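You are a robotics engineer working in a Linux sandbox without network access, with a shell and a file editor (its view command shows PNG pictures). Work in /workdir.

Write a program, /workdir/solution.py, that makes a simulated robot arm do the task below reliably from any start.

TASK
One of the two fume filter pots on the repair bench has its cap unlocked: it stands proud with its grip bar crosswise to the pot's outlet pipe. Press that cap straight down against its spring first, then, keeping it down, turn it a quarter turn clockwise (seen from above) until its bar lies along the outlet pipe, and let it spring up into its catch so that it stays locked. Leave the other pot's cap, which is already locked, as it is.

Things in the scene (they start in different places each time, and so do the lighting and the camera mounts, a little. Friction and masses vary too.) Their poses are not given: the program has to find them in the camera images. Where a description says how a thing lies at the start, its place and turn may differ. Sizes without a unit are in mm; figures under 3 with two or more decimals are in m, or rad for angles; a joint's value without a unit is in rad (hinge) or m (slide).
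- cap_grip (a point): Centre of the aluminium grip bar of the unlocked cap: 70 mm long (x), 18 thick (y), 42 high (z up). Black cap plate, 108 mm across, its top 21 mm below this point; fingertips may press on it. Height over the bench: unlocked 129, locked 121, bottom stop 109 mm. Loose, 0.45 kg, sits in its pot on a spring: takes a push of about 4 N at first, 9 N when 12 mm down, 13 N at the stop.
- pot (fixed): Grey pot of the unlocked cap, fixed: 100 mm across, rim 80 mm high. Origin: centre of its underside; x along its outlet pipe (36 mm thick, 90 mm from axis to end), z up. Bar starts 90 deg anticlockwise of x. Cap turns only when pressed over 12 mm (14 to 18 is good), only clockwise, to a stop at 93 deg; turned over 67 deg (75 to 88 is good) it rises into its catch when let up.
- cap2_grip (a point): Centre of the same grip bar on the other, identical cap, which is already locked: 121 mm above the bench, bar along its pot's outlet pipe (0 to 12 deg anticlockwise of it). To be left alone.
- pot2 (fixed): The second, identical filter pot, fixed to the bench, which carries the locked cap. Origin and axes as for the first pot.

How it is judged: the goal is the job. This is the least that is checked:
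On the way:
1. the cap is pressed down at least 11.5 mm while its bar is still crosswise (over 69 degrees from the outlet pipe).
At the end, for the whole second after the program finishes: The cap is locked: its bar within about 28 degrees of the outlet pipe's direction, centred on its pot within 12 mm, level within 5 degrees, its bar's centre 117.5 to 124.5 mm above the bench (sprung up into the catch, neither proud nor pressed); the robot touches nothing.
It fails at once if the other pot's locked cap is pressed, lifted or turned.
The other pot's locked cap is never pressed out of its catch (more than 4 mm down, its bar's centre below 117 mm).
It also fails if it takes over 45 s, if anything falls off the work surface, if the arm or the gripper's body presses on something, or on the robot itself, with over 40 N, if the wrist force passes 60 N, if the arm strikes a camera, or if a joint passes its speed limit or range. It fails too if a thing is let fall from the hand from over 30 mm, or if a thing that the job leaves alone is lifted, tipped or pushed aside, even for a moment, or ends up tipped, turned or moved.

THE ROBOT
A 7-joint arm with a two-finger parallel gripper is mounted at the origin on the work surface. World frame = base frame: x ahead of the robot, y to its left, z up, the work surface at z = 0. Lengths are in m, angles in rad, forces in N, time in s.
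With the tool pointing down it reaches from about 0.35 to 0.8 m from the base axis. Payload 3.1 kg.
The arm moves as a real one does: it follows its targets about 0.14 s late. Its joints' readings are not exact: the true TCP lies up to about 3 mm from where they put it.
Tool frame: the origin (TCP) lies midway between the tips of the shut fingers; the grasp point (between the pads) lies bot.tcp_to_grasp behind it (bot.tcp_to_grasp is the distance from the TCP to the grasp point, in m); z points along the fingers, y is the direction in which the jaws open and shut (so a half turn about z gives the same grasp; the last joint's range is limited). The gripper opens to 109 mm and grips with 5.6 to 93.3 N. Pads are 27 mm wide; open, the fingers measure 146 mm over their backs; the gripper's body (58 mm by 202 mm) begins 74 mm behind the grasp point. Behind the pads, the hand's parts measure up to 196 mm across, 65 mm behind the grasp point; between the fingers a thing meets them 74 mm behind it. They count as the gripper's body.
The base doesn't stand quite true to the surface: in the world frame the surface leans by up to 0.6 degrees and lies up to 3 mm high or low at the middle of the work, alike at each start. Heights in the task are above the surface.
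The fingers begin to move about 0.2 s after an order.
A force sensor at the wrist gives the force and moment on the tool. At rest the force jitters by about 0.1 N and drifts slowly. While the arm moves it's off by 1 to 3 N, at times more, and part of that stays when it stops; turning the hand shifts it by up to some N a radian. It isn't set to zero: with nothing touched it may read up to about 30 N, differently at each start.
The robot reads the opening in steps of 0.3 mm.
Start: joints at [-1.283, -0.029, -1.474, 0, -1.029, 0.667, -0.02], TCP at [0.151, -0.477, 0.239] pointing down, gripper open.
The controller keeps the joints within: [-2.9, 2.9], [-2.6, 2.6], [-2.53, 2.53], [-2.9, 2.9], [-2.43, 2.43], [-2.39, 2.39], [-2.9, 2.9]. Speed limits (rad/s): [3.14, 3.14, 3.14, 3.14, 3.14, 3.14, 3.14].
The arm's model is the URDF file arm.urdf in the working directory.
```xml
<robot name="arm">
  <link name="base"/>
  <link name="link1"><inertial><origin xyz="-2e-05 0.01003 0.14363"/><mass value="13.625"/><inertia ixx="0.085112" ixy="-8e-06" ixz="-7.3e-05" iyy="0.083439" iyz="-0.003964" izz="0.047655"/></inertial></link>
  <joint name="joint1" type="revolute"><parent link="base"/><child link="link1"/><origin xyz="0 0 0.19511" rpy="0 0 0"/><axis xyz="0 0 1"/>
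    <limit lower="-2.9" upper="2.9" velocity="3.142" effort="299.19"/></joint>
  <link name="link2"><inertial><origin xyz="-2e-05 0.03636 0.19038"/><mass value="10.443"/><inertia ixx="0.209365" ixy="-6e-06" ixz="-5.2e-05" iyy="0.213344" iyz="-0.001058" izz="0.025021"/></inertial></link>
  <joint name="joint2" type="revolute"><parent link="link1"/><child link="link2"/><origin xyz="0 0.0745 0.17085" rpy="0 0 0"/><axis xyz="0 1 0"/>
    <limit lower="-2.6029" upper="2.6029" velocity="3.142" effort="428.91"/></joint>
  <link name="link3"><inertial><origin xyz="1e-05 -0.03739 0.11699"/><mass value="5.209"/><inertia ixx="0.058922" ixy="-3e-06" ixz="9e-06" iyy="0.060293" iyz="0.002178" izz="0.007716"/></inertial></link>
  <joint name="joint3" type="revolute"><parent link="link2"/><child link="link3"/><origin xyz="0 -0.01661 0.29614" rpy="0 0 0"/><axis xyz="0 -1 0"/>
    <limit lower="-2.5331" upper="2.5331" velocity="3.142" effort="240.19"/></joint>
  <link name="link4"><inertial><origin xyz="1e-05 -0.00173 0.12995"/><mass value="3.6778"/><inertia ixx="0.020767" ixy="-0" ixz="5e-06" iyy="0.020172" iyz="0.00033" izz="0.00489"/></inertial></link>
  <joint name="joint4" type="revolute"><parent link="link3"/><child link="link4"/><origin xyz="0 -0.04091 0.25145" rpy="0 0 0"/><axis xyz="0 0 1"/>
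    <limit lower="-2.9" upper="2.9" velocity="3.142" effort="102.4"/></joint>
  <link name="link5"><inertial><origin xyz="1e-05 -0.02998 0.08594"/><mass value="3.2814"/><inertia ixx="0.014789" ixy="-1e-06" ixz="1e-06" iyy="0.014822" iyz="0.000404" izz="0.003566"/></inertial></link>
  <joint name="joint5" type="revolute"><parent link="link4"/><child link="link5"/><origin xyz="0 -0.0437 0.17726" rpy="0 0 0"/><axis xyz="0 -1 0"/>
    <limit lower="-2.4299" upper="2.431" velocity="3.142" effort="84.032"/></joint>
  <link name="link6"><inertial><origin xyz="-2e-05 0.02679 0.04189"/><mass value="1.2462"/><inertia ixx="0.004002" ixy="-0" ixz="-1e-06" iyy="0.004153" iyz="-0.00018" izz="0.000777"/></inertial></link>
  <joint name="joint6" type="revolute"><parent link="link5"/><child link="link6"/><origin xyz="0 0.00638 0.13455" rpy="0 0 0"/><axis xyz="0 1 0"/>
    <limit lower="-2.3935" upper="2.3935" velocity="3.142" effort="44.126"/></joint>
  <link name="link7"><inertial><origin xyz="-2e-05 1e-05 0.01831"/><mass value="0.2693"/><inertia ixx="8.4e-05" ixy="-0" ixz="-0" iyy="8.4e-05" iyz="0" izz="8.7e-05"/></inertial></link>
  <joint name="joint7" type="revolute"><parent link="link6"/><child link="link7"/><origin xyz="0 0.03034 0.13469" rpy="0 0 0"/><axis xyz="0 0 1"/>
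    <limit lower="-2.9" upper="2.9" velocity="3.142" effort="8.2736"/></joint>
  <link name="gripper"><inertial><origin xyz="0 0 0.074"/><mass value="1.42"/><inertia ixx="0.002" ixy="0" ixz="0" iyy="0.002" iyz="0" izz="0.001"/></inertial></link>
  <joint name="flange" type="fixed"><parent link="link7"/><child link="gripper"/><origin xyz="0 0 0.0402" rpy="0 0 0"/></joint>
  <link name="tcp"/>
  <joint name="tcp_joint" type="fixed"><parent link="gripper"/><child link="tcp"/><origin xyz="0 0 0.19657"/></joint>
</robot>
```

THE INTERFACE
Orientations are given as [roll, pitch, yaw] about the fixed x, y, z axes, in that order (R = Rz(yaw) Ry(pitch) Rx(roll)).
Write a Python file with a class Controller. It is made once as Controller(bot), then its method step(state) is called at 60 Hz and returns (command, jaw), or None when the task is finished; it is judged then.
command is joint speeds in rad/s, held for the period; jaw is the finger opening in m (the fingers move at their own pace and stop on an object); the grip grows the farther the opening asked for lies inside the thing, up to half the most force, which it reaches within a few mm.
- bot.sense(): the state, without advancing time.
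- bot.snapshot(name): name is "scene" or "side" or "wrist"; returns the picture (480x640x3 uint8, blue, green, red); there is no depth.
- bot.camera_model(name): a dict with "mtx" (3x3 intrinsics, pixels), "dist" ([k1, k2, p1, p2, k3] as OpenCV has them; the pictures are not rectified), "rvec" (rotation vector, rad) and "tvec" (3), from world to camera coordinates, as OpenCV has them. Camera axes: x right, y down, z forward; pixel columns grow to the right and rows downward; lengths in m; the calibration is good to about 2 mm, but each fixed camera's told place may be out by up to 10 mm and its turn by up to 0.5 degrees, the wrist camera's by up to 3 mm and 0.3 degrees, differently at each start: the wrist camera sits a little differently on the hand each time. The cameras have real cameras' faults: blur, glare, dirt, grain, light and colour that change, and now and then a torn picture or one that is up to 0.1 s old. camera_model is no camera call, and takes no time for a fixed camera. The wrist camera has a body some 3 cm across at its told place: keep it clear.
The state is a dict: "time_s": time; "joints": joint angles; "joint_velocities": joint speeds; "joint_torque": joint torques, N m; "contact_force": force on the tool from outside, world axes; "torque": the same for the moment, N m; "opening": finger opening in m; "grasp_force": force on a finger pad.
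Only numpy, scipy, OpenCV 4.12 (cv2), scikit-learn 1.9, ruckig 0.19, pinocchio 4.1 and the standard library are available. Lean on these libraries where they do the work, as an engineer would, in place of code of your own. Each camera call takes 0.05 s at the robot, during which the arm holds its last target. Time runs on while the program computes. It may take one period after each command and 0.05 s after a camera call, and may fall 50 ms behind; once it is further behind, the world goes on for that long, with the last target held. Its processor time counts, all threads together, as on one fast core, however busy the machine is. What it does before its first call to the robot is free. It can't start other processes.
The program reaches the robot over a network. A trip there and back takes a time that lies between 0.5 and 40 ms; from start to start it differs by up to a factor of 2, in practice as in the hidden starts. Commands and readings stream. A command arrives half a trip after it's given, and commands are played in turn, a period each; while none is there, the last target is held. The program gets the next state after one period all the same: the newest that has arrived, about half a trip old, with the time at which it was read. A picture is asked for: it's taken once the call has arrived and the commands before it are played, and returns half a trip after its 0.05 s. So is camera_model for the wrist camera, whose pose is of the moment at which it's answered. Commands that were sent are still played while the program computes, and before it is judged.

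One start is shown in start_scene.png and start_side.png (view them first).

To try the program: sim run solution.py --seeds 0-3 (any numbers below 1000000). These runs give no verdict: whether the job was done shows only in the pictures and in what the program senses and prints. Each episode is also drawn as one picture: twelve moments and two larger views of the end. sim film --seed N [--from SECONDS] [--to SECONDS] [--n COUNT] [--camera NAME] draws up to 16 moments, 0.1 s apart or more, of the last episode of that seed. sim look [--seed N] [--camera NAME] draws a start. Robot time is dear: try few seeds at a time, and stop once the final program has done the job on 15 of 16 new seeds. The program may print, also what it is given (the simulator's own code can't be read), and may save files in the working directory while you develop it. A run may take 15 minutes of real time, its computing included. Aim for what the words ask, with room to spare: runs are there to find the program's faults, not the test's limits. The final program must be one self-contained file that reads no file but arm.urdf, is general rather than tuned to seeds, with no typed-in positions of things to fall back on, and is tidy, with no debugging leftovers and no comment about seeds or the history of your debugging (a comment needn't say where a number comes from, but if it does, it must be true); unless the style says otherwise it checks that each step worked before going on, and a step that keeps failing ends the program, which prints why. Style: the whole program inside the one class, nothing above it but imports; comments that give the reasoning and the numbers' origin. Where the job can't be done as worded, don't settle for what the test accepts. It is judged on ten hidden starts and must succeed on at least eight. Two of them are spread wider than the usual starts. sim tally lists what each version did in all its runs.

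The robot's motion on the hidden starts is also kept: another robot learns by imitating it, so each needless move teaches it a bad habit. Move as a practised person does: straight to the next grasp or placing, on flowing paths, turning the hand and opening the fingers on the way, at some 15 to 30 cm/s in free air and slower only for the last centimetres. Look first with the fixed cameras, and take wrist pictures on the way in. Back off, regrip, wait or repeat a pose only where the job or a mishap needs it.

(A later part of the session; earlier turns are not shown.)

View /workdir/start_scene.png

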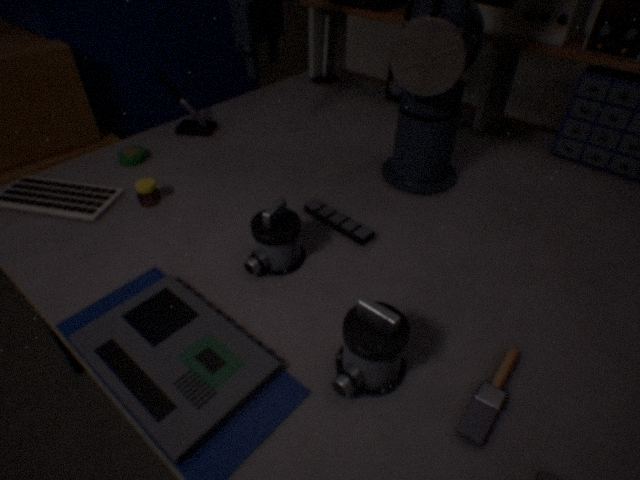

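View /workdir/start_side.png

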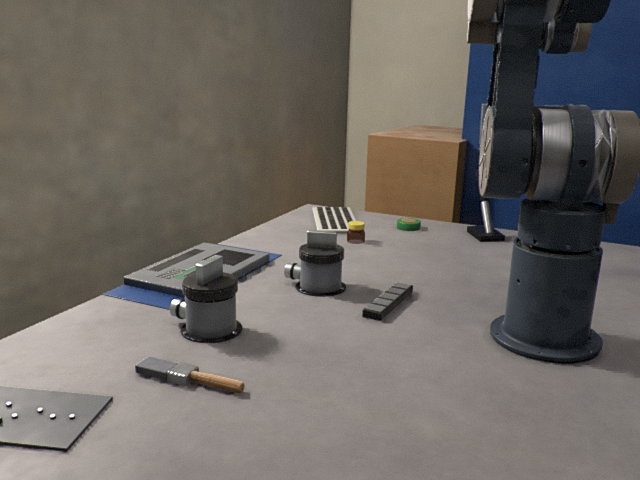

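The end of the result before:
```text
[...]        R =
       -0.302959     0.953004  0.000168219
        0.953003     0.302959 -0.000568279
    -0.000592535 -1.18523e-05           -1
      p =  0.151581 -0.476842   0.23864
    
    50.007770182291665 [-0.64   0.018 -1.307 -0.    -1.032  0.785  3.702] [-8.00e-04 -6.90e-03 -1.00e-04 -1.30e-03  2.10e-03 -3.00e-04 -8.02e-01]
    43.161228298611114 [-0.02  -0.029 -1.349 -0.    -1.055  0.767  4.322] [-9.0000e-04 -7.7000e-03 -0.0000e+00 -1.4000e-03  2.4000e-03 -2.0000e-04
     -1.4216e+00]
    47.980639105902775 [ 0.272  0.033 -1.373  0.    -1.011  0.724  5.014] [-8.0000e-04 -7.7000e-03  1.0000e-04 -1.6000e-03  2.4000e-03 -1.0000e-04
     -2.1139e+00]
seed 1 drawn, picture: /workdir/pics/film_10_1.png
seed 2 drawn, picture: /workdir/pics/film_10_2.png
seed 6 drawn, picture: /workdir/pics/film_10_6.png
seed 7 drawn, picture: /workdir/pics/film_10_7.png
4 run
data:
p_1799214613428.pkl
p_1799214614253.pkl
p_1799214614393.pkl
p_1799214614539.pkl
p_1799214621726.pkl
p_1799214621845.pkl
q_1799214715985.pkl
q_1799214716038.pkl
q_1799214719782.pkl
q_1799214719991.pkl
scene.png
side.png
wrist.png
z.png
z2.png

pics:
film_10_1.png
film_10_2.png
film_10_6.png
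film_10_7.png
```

```bash
cd /workdir; cat > dev/m3.py <<'E'
import pickle,glob,cv2,numpy as np
D=[pickle.load(open(f,'rb')) for f in sorted(glob.glob('data/q_*'))]
def f(i):
    if i.mean()<2: print(i.max(),np.percentile(i,[90,99,99.9])); return np.clip(i*30.,0,255).astype('uint8')
    return i
cv2.imwrite('data/z.png',np.vstack([np.hstack([f(w[0]) for w in d['w']]) for d in D]))
E
python dev/m3.py
```

View /workdir/data/z.png

View /workdir/pics/film_10_1.png

```text
105 [0. 0. 0.]
218 [0. 0. 0.]
215 [ 0.  0. 13.]
```

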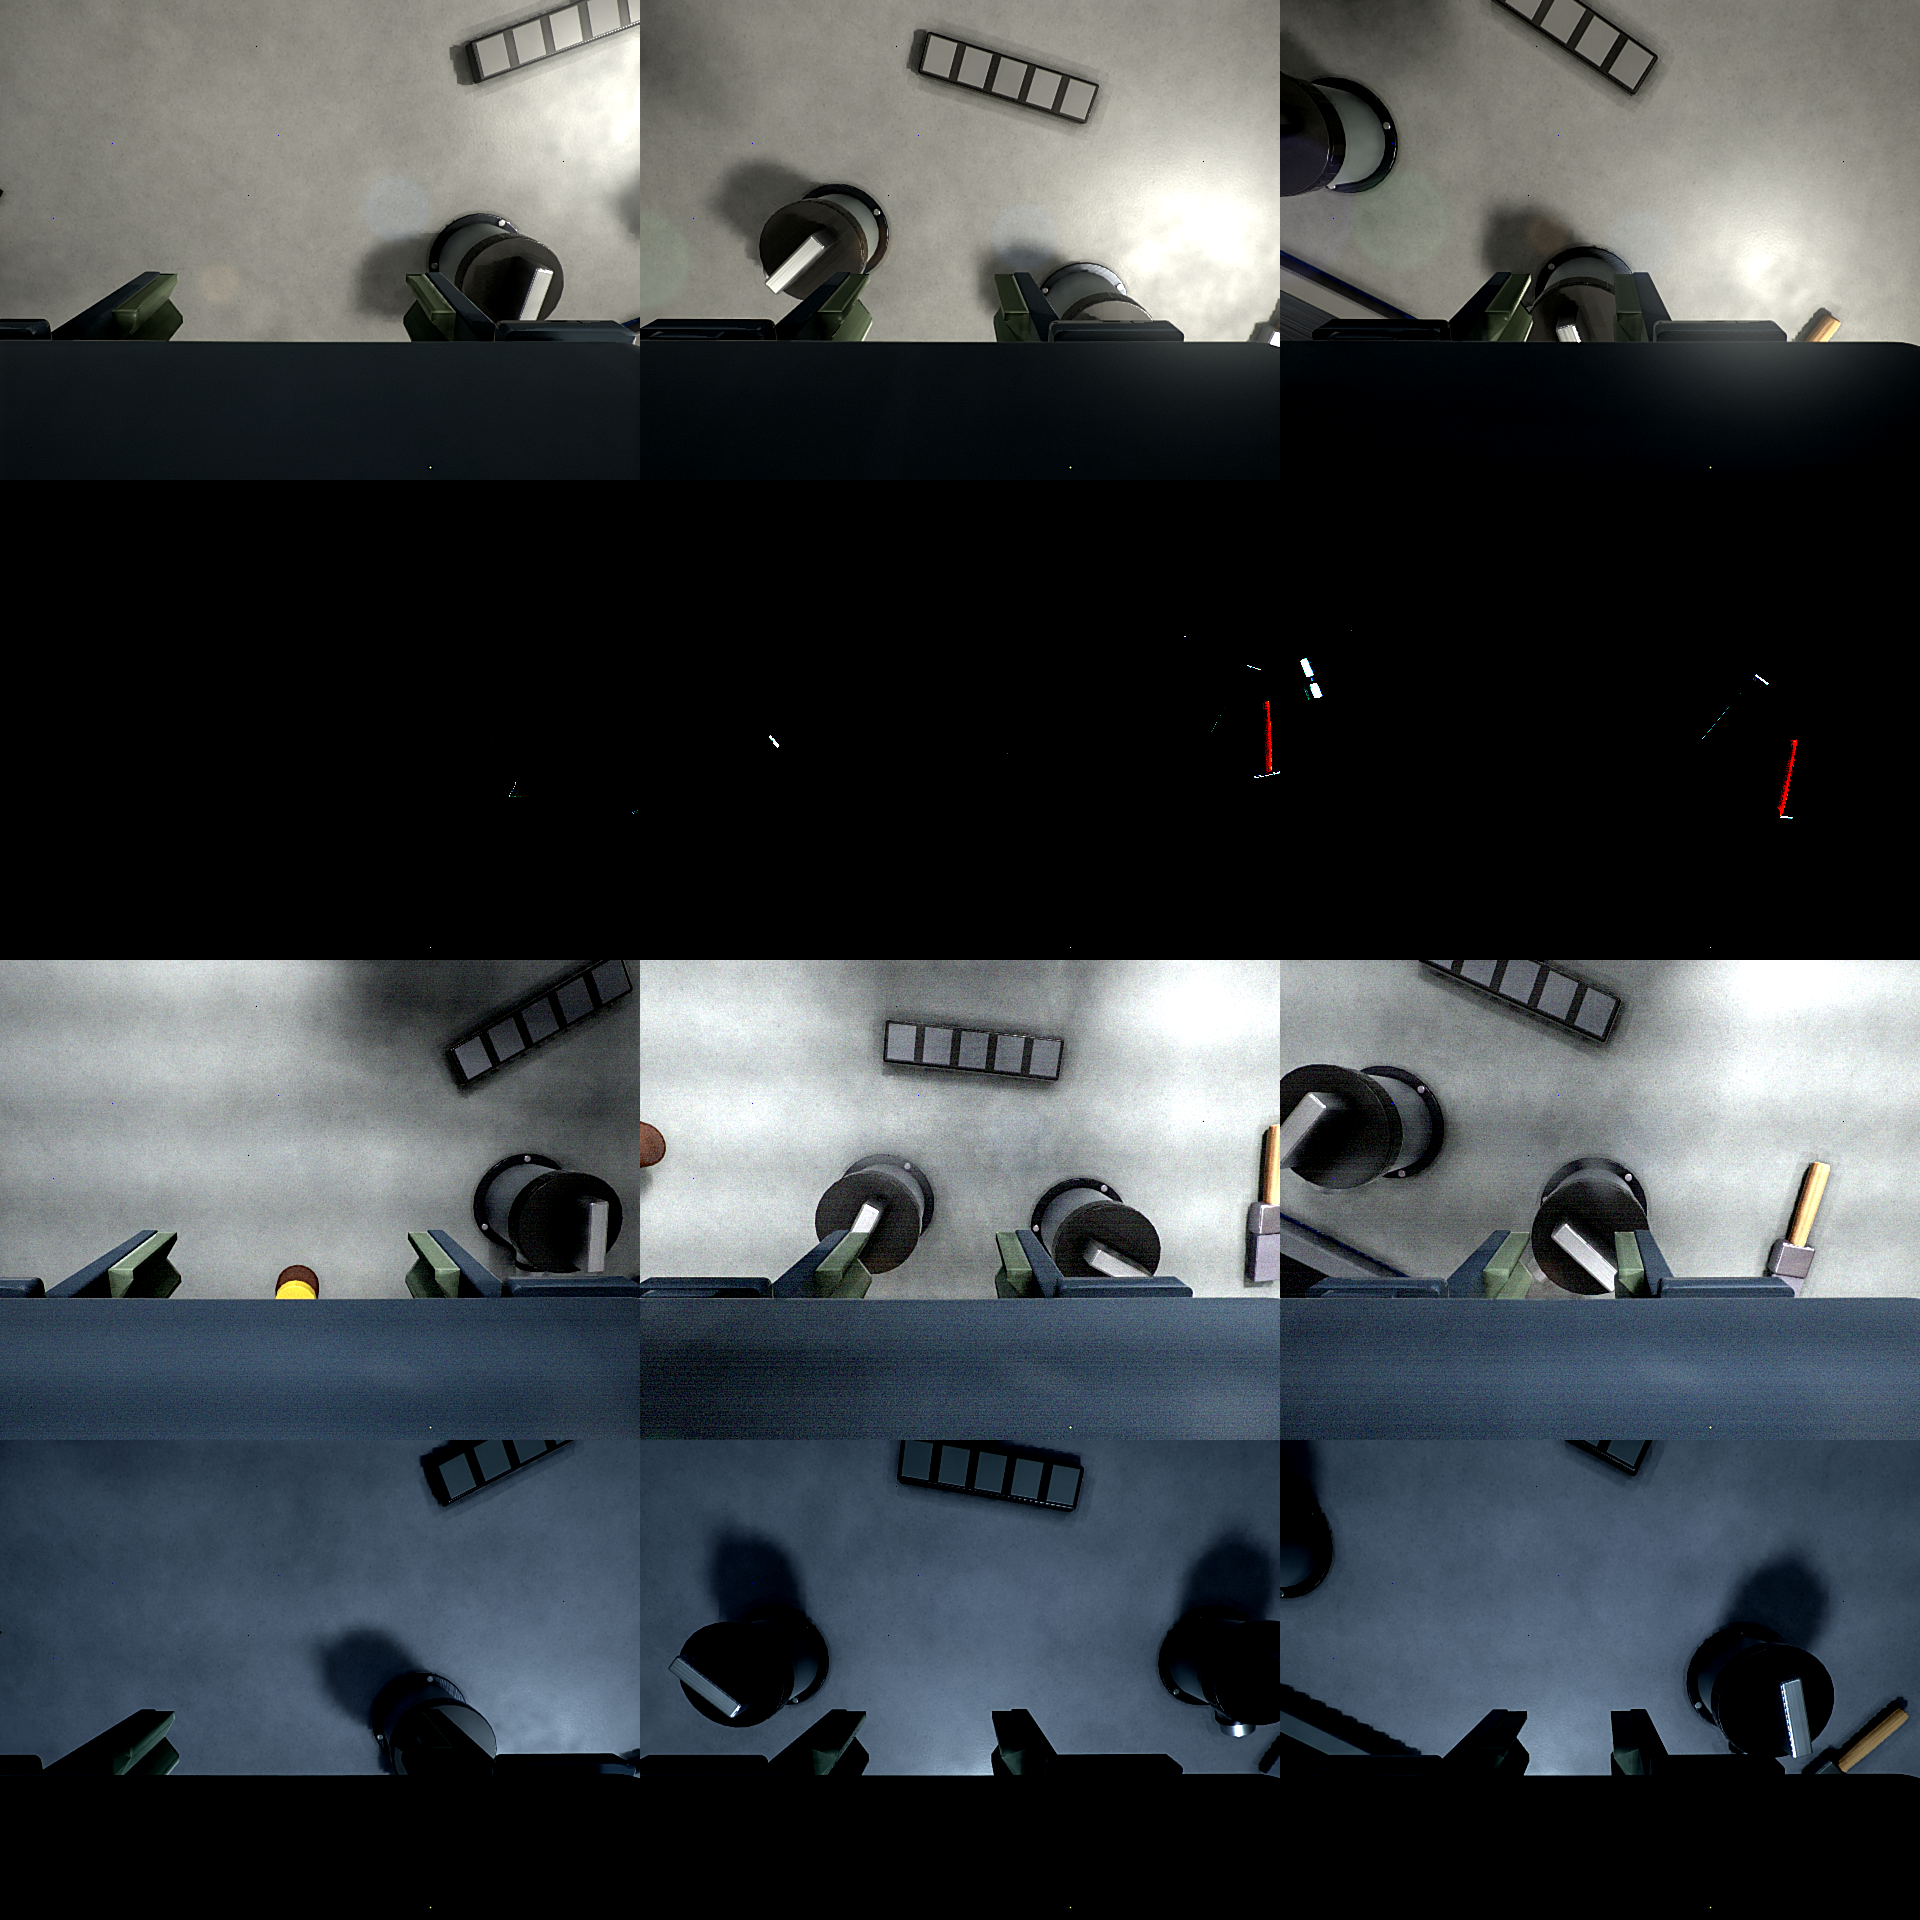

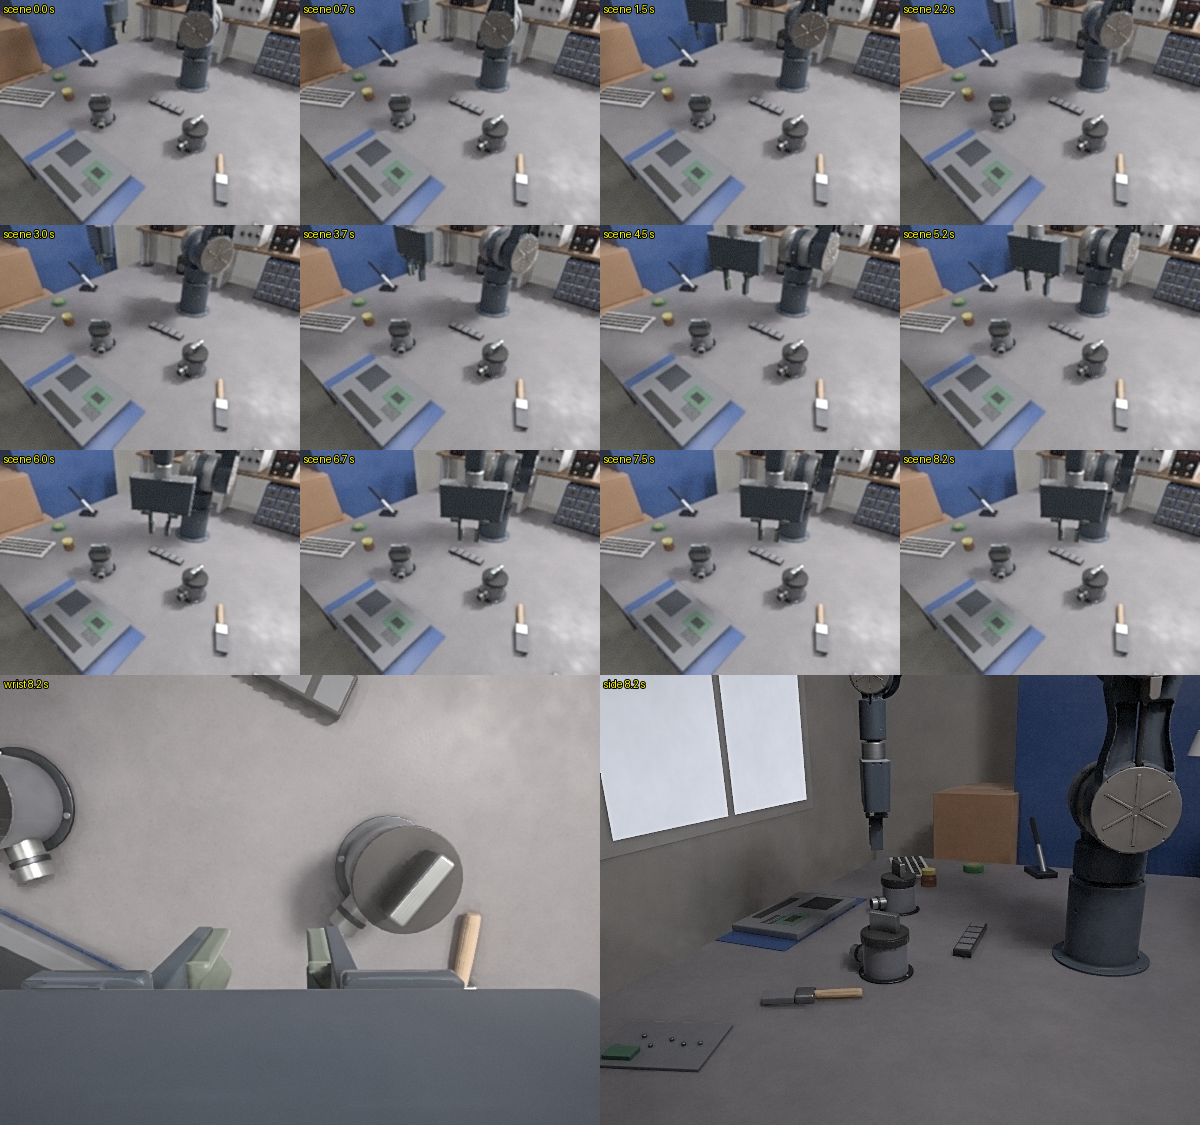

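```bash
cd /workdir; cat > dev/vis.py <<'E'
from types import SimpleNamespace
import cv2, numpy as np
class V:
    PLATE_R=.054; SKIRT=.020; POT_R=.050; FLANGE_R=.061; FLANGE_H=.005
    BAR=np.array([.070,.018,.042]); PROUD=.108; LOCKED=.100
    PIPE_R=.018; PIPE_END=.090; PIPE_Z=.040; RING=.072
    def make_view(self, frames, model, blur):
        grey=np.median([f.mean(axis=2,dtype=np.float32) for f in frames],axis=0)
        grey=cv2.undistort(cv2.medianBlur(grey,3) if blur>1 else grey,model['mtx'],model['dist'])
        log=np.log(cv2.GaussianBlur(grey,None,blur)+.15*np.median(grey[:320])+1)
        grad=np.dstack([cv2.Sobel(log,-1,1,0),cv2.Sobel(log,-1,0,1)])/8
        size=np.linalg.norm(grad,axis=2,keepdims=True)
        R=cv2.Rodrigues(model['rvec'])[0]
        return SimpleNamespace(grey=grey,P=model['mtx']@np.c_[R,model['tvec']],eye=-R.T@model['tvec'],
            grad=(grad/np.sqrt((size+.02)*.1)).astype(np.float32), unit=(grad/(size+.03)).astype(np.float32))
    @staticmethod
    def project(view,p):
        h=p@view.P[:,:3].T+view.P[:,3]
        return h[...,:2]/h[...,2:]
    @staticmethod
    def arc(r,z,mid,half,n,sign):
        a=mid+np.linspace(-half,half,n+1)
        p=np.c_[r*np.cos(a),r*np.sin(a),np.full(n+1,z)]
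        return np.c_[p[:-1],p[1:],np.full(n,sign)]
    @staticmethod
    def line(a,b,n,sign):
        p=np.linspace(a,b,n+1)
        return np.c_[p[:-1],p[1:],np.full(n,sign)]
    def round_edges(self,eye,top,n=24):
        a=np.arctan2(eye[1],eye[0]); d=np.hypot(*eye[:2])
        near=lambda r: np.arccos(min(1,r/d))
        e=[self.arc(self.PLATE_R,top,a+np.pi,np.pi-near(self.PLATE_R),n,1),
           self.arc(self.PLATE_R,top-self.SKIRT,a,near(self.PLATE_R),n,1),
           self.arc(self.POT_R,self.FLANGE_H,a,near(self.POT_R),n,-1),
           self.arc(self.FLANGE_R,0,a,near(self.FLANGE_R),n,1)]
        for s in (-1,1):
            for r,z0,z1,k,sign in ((self.PLATE_R,top-self.SKIRT,top,n//8,s),(self.POT_R,.015,.075,n//4,0)):
                b=a+s*near(r); x,y=r*np.cos(b),r*np.sin(b)
                e.append(self.line([x,y,z0],[x,y,z1],k,sign))
        return np.vstack(e)
    def bar_edges(self,top):
        c=np.array([[1,1],[-1,1],[-1,-1],[1,-1]])*self.BAR[:2]/2; e=[]
        for i in range(4):
            a,b=c[i],c[(i+1)%4]; n=4 if i%2 else 14; z=top+self.BAR[2]
            e+=[self.line([*a,top],[*b,top],n,0),self.line([*a,z],[*b,z],n,0),self.line([*a,top],[*a,z],8,0)]
        return np.vstack(e)
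    def pipe_edges(self,eye):
        """eye in the pot's frame"""
        a=np.arctan2(eye[2]-self.PIPE_Z,eye[1]); e=[]
        for b in (a-np.pi/2,a+np.pi/2):
            y,z=self.PIPE_R*np.cos(b),self.PIPE_Z+self.PIPE_R*np.sin(b)
            e.append(self.line([self.POT_R,y,z],[self.PIPE_END,y,z],8,0))
        for x,half,sign in ((self.PIPE_END,np.pi if eye[0]>self.PIPE_END else np.pi/2,0),(self.RING-.004,np.pi/2,-1),(self.RING+.004,np.pi/2,1)):
            c=self.arc(self.PIPE_R,x,a,half,12,0)
            e.append(c[:,[2,0,1,5,3,4,6]]+[0,0,self.PIPE_Z,0,0,self.PIPE_Z,0])
        return np.vstack(e)
    @staticmethod
    def rot(a):
        c,s=np.cos(a),np.sin(a); return np.array([[c,-s,0],[s,c,0],[0,0,1]])
    def turned(self,e,a):
        R=self.rot(a); return np.c_[e[:,:3]@R.T,e[:,3:6]@R.T,e[:,6]]
    def hidden(self,p,eye,top,bar):
        d=eye-p; d/=np.linalg.norm(d,axis=1,keepdims=True); d+=1e-9; hid=np.zeros(len(p),bool); m=.0007
        A=(d[:,:2]**2).sum(1); B=(p[:,:2]*d[:,:2]).sum(1)
        for r,z0,z1 in ((self.PLATE_R,top-self.SKIRT,top),(self.POT_R,0,top)):
            D=B*B-A*((p[:,:2]**2).sum(1)-(r-m)**2); s=np.sqrt(np.maximum(D,0))
            hid|=np.maximum(np.maximum((-B-s)/A,(z0+m-p[:,2])/d[:,2]),0)<np.minimum((-B+s)/A,(z1-m-p[:,2])/d[:,2])
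        if bar is not None:
            R=self.rot(bar); q=(p-[0,0,top+self.BAR[2]/2])@R; d=d@R
            t=np.array([(-(self.BAR/2-m)-q)/d,(self.BAR/2-m-q)/d])
            hid|=np.maximum(t.min(0).max(1),0)<t.max(0).min(1)
        return hid
    def template(self,view,at,e,top,bar=None,other=None):
        mid=(e[:,:3]+e[:,3:6])/2
        ok=~self.hidden(mid,view.eye-at,top,bar)
        if other is not None: ok&=~self.hidden(mid+at-other,view.eye-other,self.PROUD,None)
        e=e[ok]; a,b=self.project(view,e[:,:3]+at),self.project(view,e[:,3:6]+at); t=b-a
        return (a+b)/2,np.c_[-t[:,1],t[:,0]],e[:,6]
    @staticmethod
    def match(grad,tpl,shifts):
        uv,n,sign=tpl
        if not len(uv): return np.zeros(len(shifts))
        g=cv2.remap(grad,(shifts[:,None].astype(np.float32)+uv.astype(np.float32)),None,cv2.INTER_LINEAR)
        n=n.astype(np.float32)
        s=g[...,0]*n[:,0]+g[...,1]*n[:,1]
        across=np.abs(g[...,0]*n[:,1]-g[...,1]*n[:,0])
        return (np.where(sign==0,np.abs(s),s*sign.astype(np.float32))-.5*across).sum(1)
    @staticmethod
    def grid(r,step):
        k=np.arange(-r,r+step/2,step); return np.stack(np.meshgrid(k,k),-1).reshape(-1,2)
    def on_bench(self,view,uv,z=0):
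        d=np.linalg.solve(view.P[:,:3],[*uv,1]); return view.eye+d*(z-view.eye[2])/d[2]
    def in_reach(self,p,m=0): return p[0]>.15-m and .3-m<np.hypot(p[0],p[1])<.85+m
    def score_map(self,view):
        out=np.zeros((240,320),np.float32); sh=self.grid(19,2); top=(self.PROUD+self.LOCKED)/2
        for v in range(0,480,40):
            for u in range(0,640,40):
                at=self.on_bench(view,(u+19,v+19))
                if not self.in_reach(at,.1) or (at-view.eye)@view.P[2,:3]<0: continue
                t=self.template(view,at,self.round_edges(view.eye-at,top,16),top)
                out[v//2:v//2+20,u//2:u//2+20]=(self.match(view.unit,t,sh)/np.linalg.norm(t[1],axis=1).sum()).reshape(20,20)
        return out
    def find(self,views):
        xy=self.grid(.85,.005); xy=xy[(xy[:,0]>.15)&(np.hypot(*xy.T)>.3)&(np.hypot(*xy.T)<.85)]
        p=np.c_[xy,np.zeros(len(xy))]; tot=0; maps=[]
        for v in views:
            m=self.score_map(v); maps.append(m)
            m=cv2.dilate(m,np.ones((9,9)))+.1*cv2.GaussianBlur(cv2.dilate(m,np.ones((3,3))),None,3)
            ij=np.clip(np.round(self.project(v,p)/2).astype(int),0,[319,239]); tot=tot+m[ij[:,1],ij[:,0]]
        out=[]
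        for _ in range(3):
            i=tot.argmax(); out.append((p[i],tot[i])); tot=np.where(np.linalg.norm(p-p[i],axis=1)<.12,-1,tot)
        return out,maps
E
cat > dev/t1.py <<'E'
import pickle,glob,cv2,numpy as np,time,sys
sys.path.insert(0,'dev'); from vis import V
np.set_printoptions(precision=3,suppress=True,linewidth=200)
D=[pickle.load(open(f,'rb')) for f in sorted(glob.glob('data/[pq]_*'))]
s=V(); rows=[]
for d in D:
    t=time.time(); vs=[s.make_view(d['scene'],d['scene_m'],1.2),s.make_view(d['side'],d['side_m'],1.)]
    t1=time.time(); c,maps=s.find(vs); print(c,t1-t,time.time()-t1); row=[]
    for at,_ in c[:2]:
        for v in vs:
            best=[]
            for top in (.1,.108):
                tp=s.template(v,at,s.round_edges(v.eye-at,top),top); sh=s.grid(14,.5); m=s.match(v.grad,tp,sh); best.append((m.max(),top,sh[m.argmax()]))
            print('  ',best); _,top,sh=max(best,key=lambda b:b[0])
            uv=s.project(v,at+[0,0,.07])+sh; o=uv.astype(int)-50
            im=cv2.getRectSubPix(v.grey,(100,100),tuple(o+49.5)); im=np.clip(im/np.median(im)*120,0,255).astype('uint8')
            im=cv2.cvtColor(cv2.resize(im,None,fx=4,fy=4,interpolation=cv2.INTER_CUBIC),8)
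            for p in s.template(v,at,s.round_edges(v.eye-at,top),top)[0]: cv2.circle(im,tuple(((p+sh-o+.5)*4).astype(int)),1,(0,0,255),-1)
            row.append(im)
    rows.append(np.hstack(row))
cv2.imwrite('data/z.png',np.vstack(rows[:4]))
E
python dev/t1.py
```

View /workdir/data/z.png

```text
[(array([ 0.575, -0.11 ,  0.   ]), np.float32(1.2235518)), (array([0.6  , 0.205, 0.   ]), np.float32(1.1405921)), (array([ 0.19, -0.77,  0.  ]), np.float32(0.5529566))] 0.12908053398132324 0.19783949851989746
   [(np.float32(265.19534), 0.1, array([ 0.5, -3. ])), (np.float32(192.19768), 0.108, array([ 0.5, -2.5]))]
   [(np.float32(246.67267), 0.1, array([ 1.5, -0.5])), (np.float32(139.81236), 0.108, array([ 1.5, -0.5]))]
   [(np.float32(260.55542), 0.1, array([ 1. , -3.5])), (np.float32(270.37708), 0.108, array([ 0.5, -2. ]))]
   [(np.float32(296.43634), 0.1, array([-1.5, -0.5])), (np.float32(231.97891), 0.108, array([-1.,  1.]))]
[(array([ 0.59 , -0.165,  0.   ]), np.float32(1.0034962)), (array([0.445, 0.255, 0.   ]), np.float32(0.79672563)), (array([ 0.37, -0.54,  0.  ]), np.float32(0.35929406))] 0.09493136405944824 0.31009459495544434
   [(np.float32(282.63757), 0.1, array([0.5, 1. ])), (np.float32(275.18103), 0.108, array([0.5, 2.5]))]
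   [(np.float32(151.6526), 0.1, array([4.5, 0. ])), (np.float32(85.93184), 0.108, array([3.5, 2. ]))]
   [(np.float32(163.3576), 0.1, array([-1.5, -1. ])), (np.float32(150.78572), 0.108, array([-5. ,  3.5]))]
   [(np.float32(302.70316), 0.1, array([6., 1.])), (np.float32(198.28891), 0.108, array([6., 1.]))]
[(array([0.565, 0.11 , 0.   ]), np.float32(1.3845675)), (array([ 0.605, -0.165,  0.   ]), np.float32(1.1322318)), (array([ 0.55 , -0.055,  0.   ]), np.float32(0.3913755))] 0.10790657997131348 0.2661478519439697
   [(np.float32(337.4359), 0.1, array([-1., -4.])), (np.float32(345.41864), 0.108, array([-1. , -2.5]))]
   [(np.float32(322.94754), 0.1, array([-2.5,  4.5])), (np.float32(271.799), 0.108, array([-2.5,  5.5]))]
   [(np.float32(205.64694), 0.1, array([-2., -4.])), (np.float32(172.28212), 0.108, array([-4. , -1.5]))]
   [(np.float32(237.36674), 0.1, array([-0.5,  4.5])), (np.float32(126.63406), 0.108, array([0. , 4.5]))]
[(array([ 0.59, -0.27,  0.  ]), np.float32(1.242743)), (array([0.44 , 0.205, 0.   ]), np.float32(1.1424463)), (array([ 0.655, -0.39 ,  0.   ]), np.float32(0.51901436))] 0.10707974433898926 0.26430773735046387
   [(np.float32(290.82498), 0.1, array([2., 1.])), (np.float32(302.9602), 0.108, array([2., 2.]))]
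   [(np.float32(233.99815), 0.1, array([ 0., -4.])), (np.float32(207.11978), 0.108, array([ 0., -3.]))]
   [(np.float32(315.20813), 0.1, array([2.5, 0.5])), (np.float32(266.00082), 0.108, array([2.5, 1.5]))]
   [(np.float32(339.58505), 0.1, array([ 1. , -2.5])), (np.float32(211.55132), 0.108, array([ 1. , -2.5]))]
[(array([ 0.49, -0.15,  0.  ]), np.float32(1.2238462)), (array([0.605, 0.23 , 0.   ]), np.float32(0.79966927)), (array([ 0.37 , -0.555,  0.   ]), np.float32(0.3485638))] 0.11057138442993164 0.2853507995605469
   [(np.float32(308.1125), 0.1, array([-2. , -3.5])), (np.float32(248.8221), 0.108, array([-2. , -2.5]))]
   [(np.float32(247.36844), 0.1, array([-2.,  3.])), (np.float32(163.5266), 0.108, array([-2.,  3.]))]
   [(np.float32(196.94041), 0.1, array([-0.5, -3. ])), (np.float32(230.81857), 0.108, array([-0.5, -1.5]))]
   [(np.float32(289.42133), 0.1, array([-2.5,  3. ])), (np.float32(244.64365), 0.108, array([-2.5,  4. ]))]
[(array([ 0.41, -0.25,  0.  ]), np.float32(1.1109397)), (array([0.55, 0.14, 0.  ]), np.float32(0.83240706)), (array([ 0.525, -0.205,  0.   ]), np.float32(0.34700125))] 0.09206604957580566 0.1749739646911621
   [(np.float32(251.12418), 0.1, array([ 0.5, -2. ])), (np.float32(245.21674), 0.108, array([ 0.5, -1.5]))]
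   [(np.float32(242.164), 0.1, array([-1. ,  1.5])), (np.float32(209.90118), 0.108, array([-1. ,  2.5]))]
   [(np.float32(293.52655), 0.1, array([-1., -2.])), (np.float32(241.72498), 0.108, array([-1. , -0.5]))]
   [(np.float32(321.39352), 0.1, array([0.5, 1. ])), (np.float32(222.49718), 0.108, array([0.5, 1. ]))]
[(array([ 0.575, -0.11 ,  0.   ]), np.float32(1.2235518)), (array([0.6  , 0.205, 0.   ]), np.float32(1.1405921)), (array([ 0.19, -0.77,  0.  ]), np.float32(0.5529566))] 0.08744001388549805 0.2586643695831299
   [(np.float32(265.19534), 0.1, array([ 0.5, -3. ])), (np.float32(192.19768), 0.108, array([ 0.5, -2.5]))]
   [(np.float32(246.67267), 0.1, array([ 1.5, -0.5])), (np.float32(139.81236), 0.108, array([ 1.5, -0.5]))]
   [(np.float32(260.55542), 0.1, array([ 1. , -3.5])), (np.float32(270.37708), 0.108, array([ 0.5, -2. ]))]
   [(np.float32(296.43634), 0.1, array([-1.5, -0.5])), (np.float32(231.97891), 0.108, array([-1.,  1.]))]
[(array([ 0.59 , -0.165,  0.   ]), np.float32(1.0034962)), (array([0.445, 0.255, 0.   ]), np.float32(0.79672563)), (array([ 0.37, -0.54,  0.  ]), np.float32(0.35929406))] 0.0879373550415039 0.2458972930908203
   [(np.float32(282.63757), 0.1, array([0.5, 1. ])), (np.float32(275.18103), 0.108, array([0.5, 2.5]))]
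   [(np.float32(151.6526), 0.1, array([4.5, 0. ])), (np.float32(85.93184), 0.108, array([3.5, 2. ]))]
   [(np.float32(163.3576), 0.1, array([-1.5, -1. ])), (np.float32(150.78572), 0.108, array([-5. ,  3.5]))]
   [(np.float32(302.70316), 0.1, array([6., 1.])), (np.float32(198.28891), 0.108, array([6., 1.]))]
[(array([ 0.57 , -0.075,  0.   ]), np.float32(1.0356517)), (array([0.545, 0.175, 0.   ]), np.float32(0.97874725)), (array([ 0.205, -0.74 ,  0.   ]), np.float32(0.36897272))] 0.0899500846862793 0.23096919059753418
   [(np.float32(293.4052), 0.1, array([0. , 0.5])), (np.float32(266.1842), 0.108, array([0., 1.]))]
   [(np.float32(262.86203), 0.1, array([ 2. , -1.5])), (np.float32(147.71107), 0.108, array([ 2., -1.]))]
   [(np.float32(214.65872), 0.1, array([ 0., -2.])), (np.float32(223.1462), 0.108, array([ 0. , -0.5]))]
   [(np.float32(294.183), 0.1, array([ 3. , -2.5])), (np.float32(250.68675), 0.108, array([ 2.5, -1.5]))]
[(array([ 0.555, -0.2  ,  0.   ]), np.float32(1.3790646)), (array([0.445, 0.325, 0.   ]), np.float32(1.220137)), (array([ 0.33, -0.56,  0.  ]), np.float32(0.40667543))] 0.0852053165435791 0.18254923820495605
   [(np.float32(416.32526), 0.1, array([-1. , -2.5])), (np.float32(412.01474), 0.108, array([-1., -1.]))]
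   [(np.float32(246.66466), 0.1, array([-5. , -1.5])), (np.float32(191.75673), 0.108, array([-5., -1.]))]
   [(np.float32(402.37503), 0.1, array([-0.5, -4. ])), (np.float32(364.34427), 0.108, array([ 0., -1.]))]
   [(np.float32(348.0729), 0.1, array([-1.5, -1.5])), (np.float32(245.45633), 0.108, array([-1.5, -2. ]))]
```

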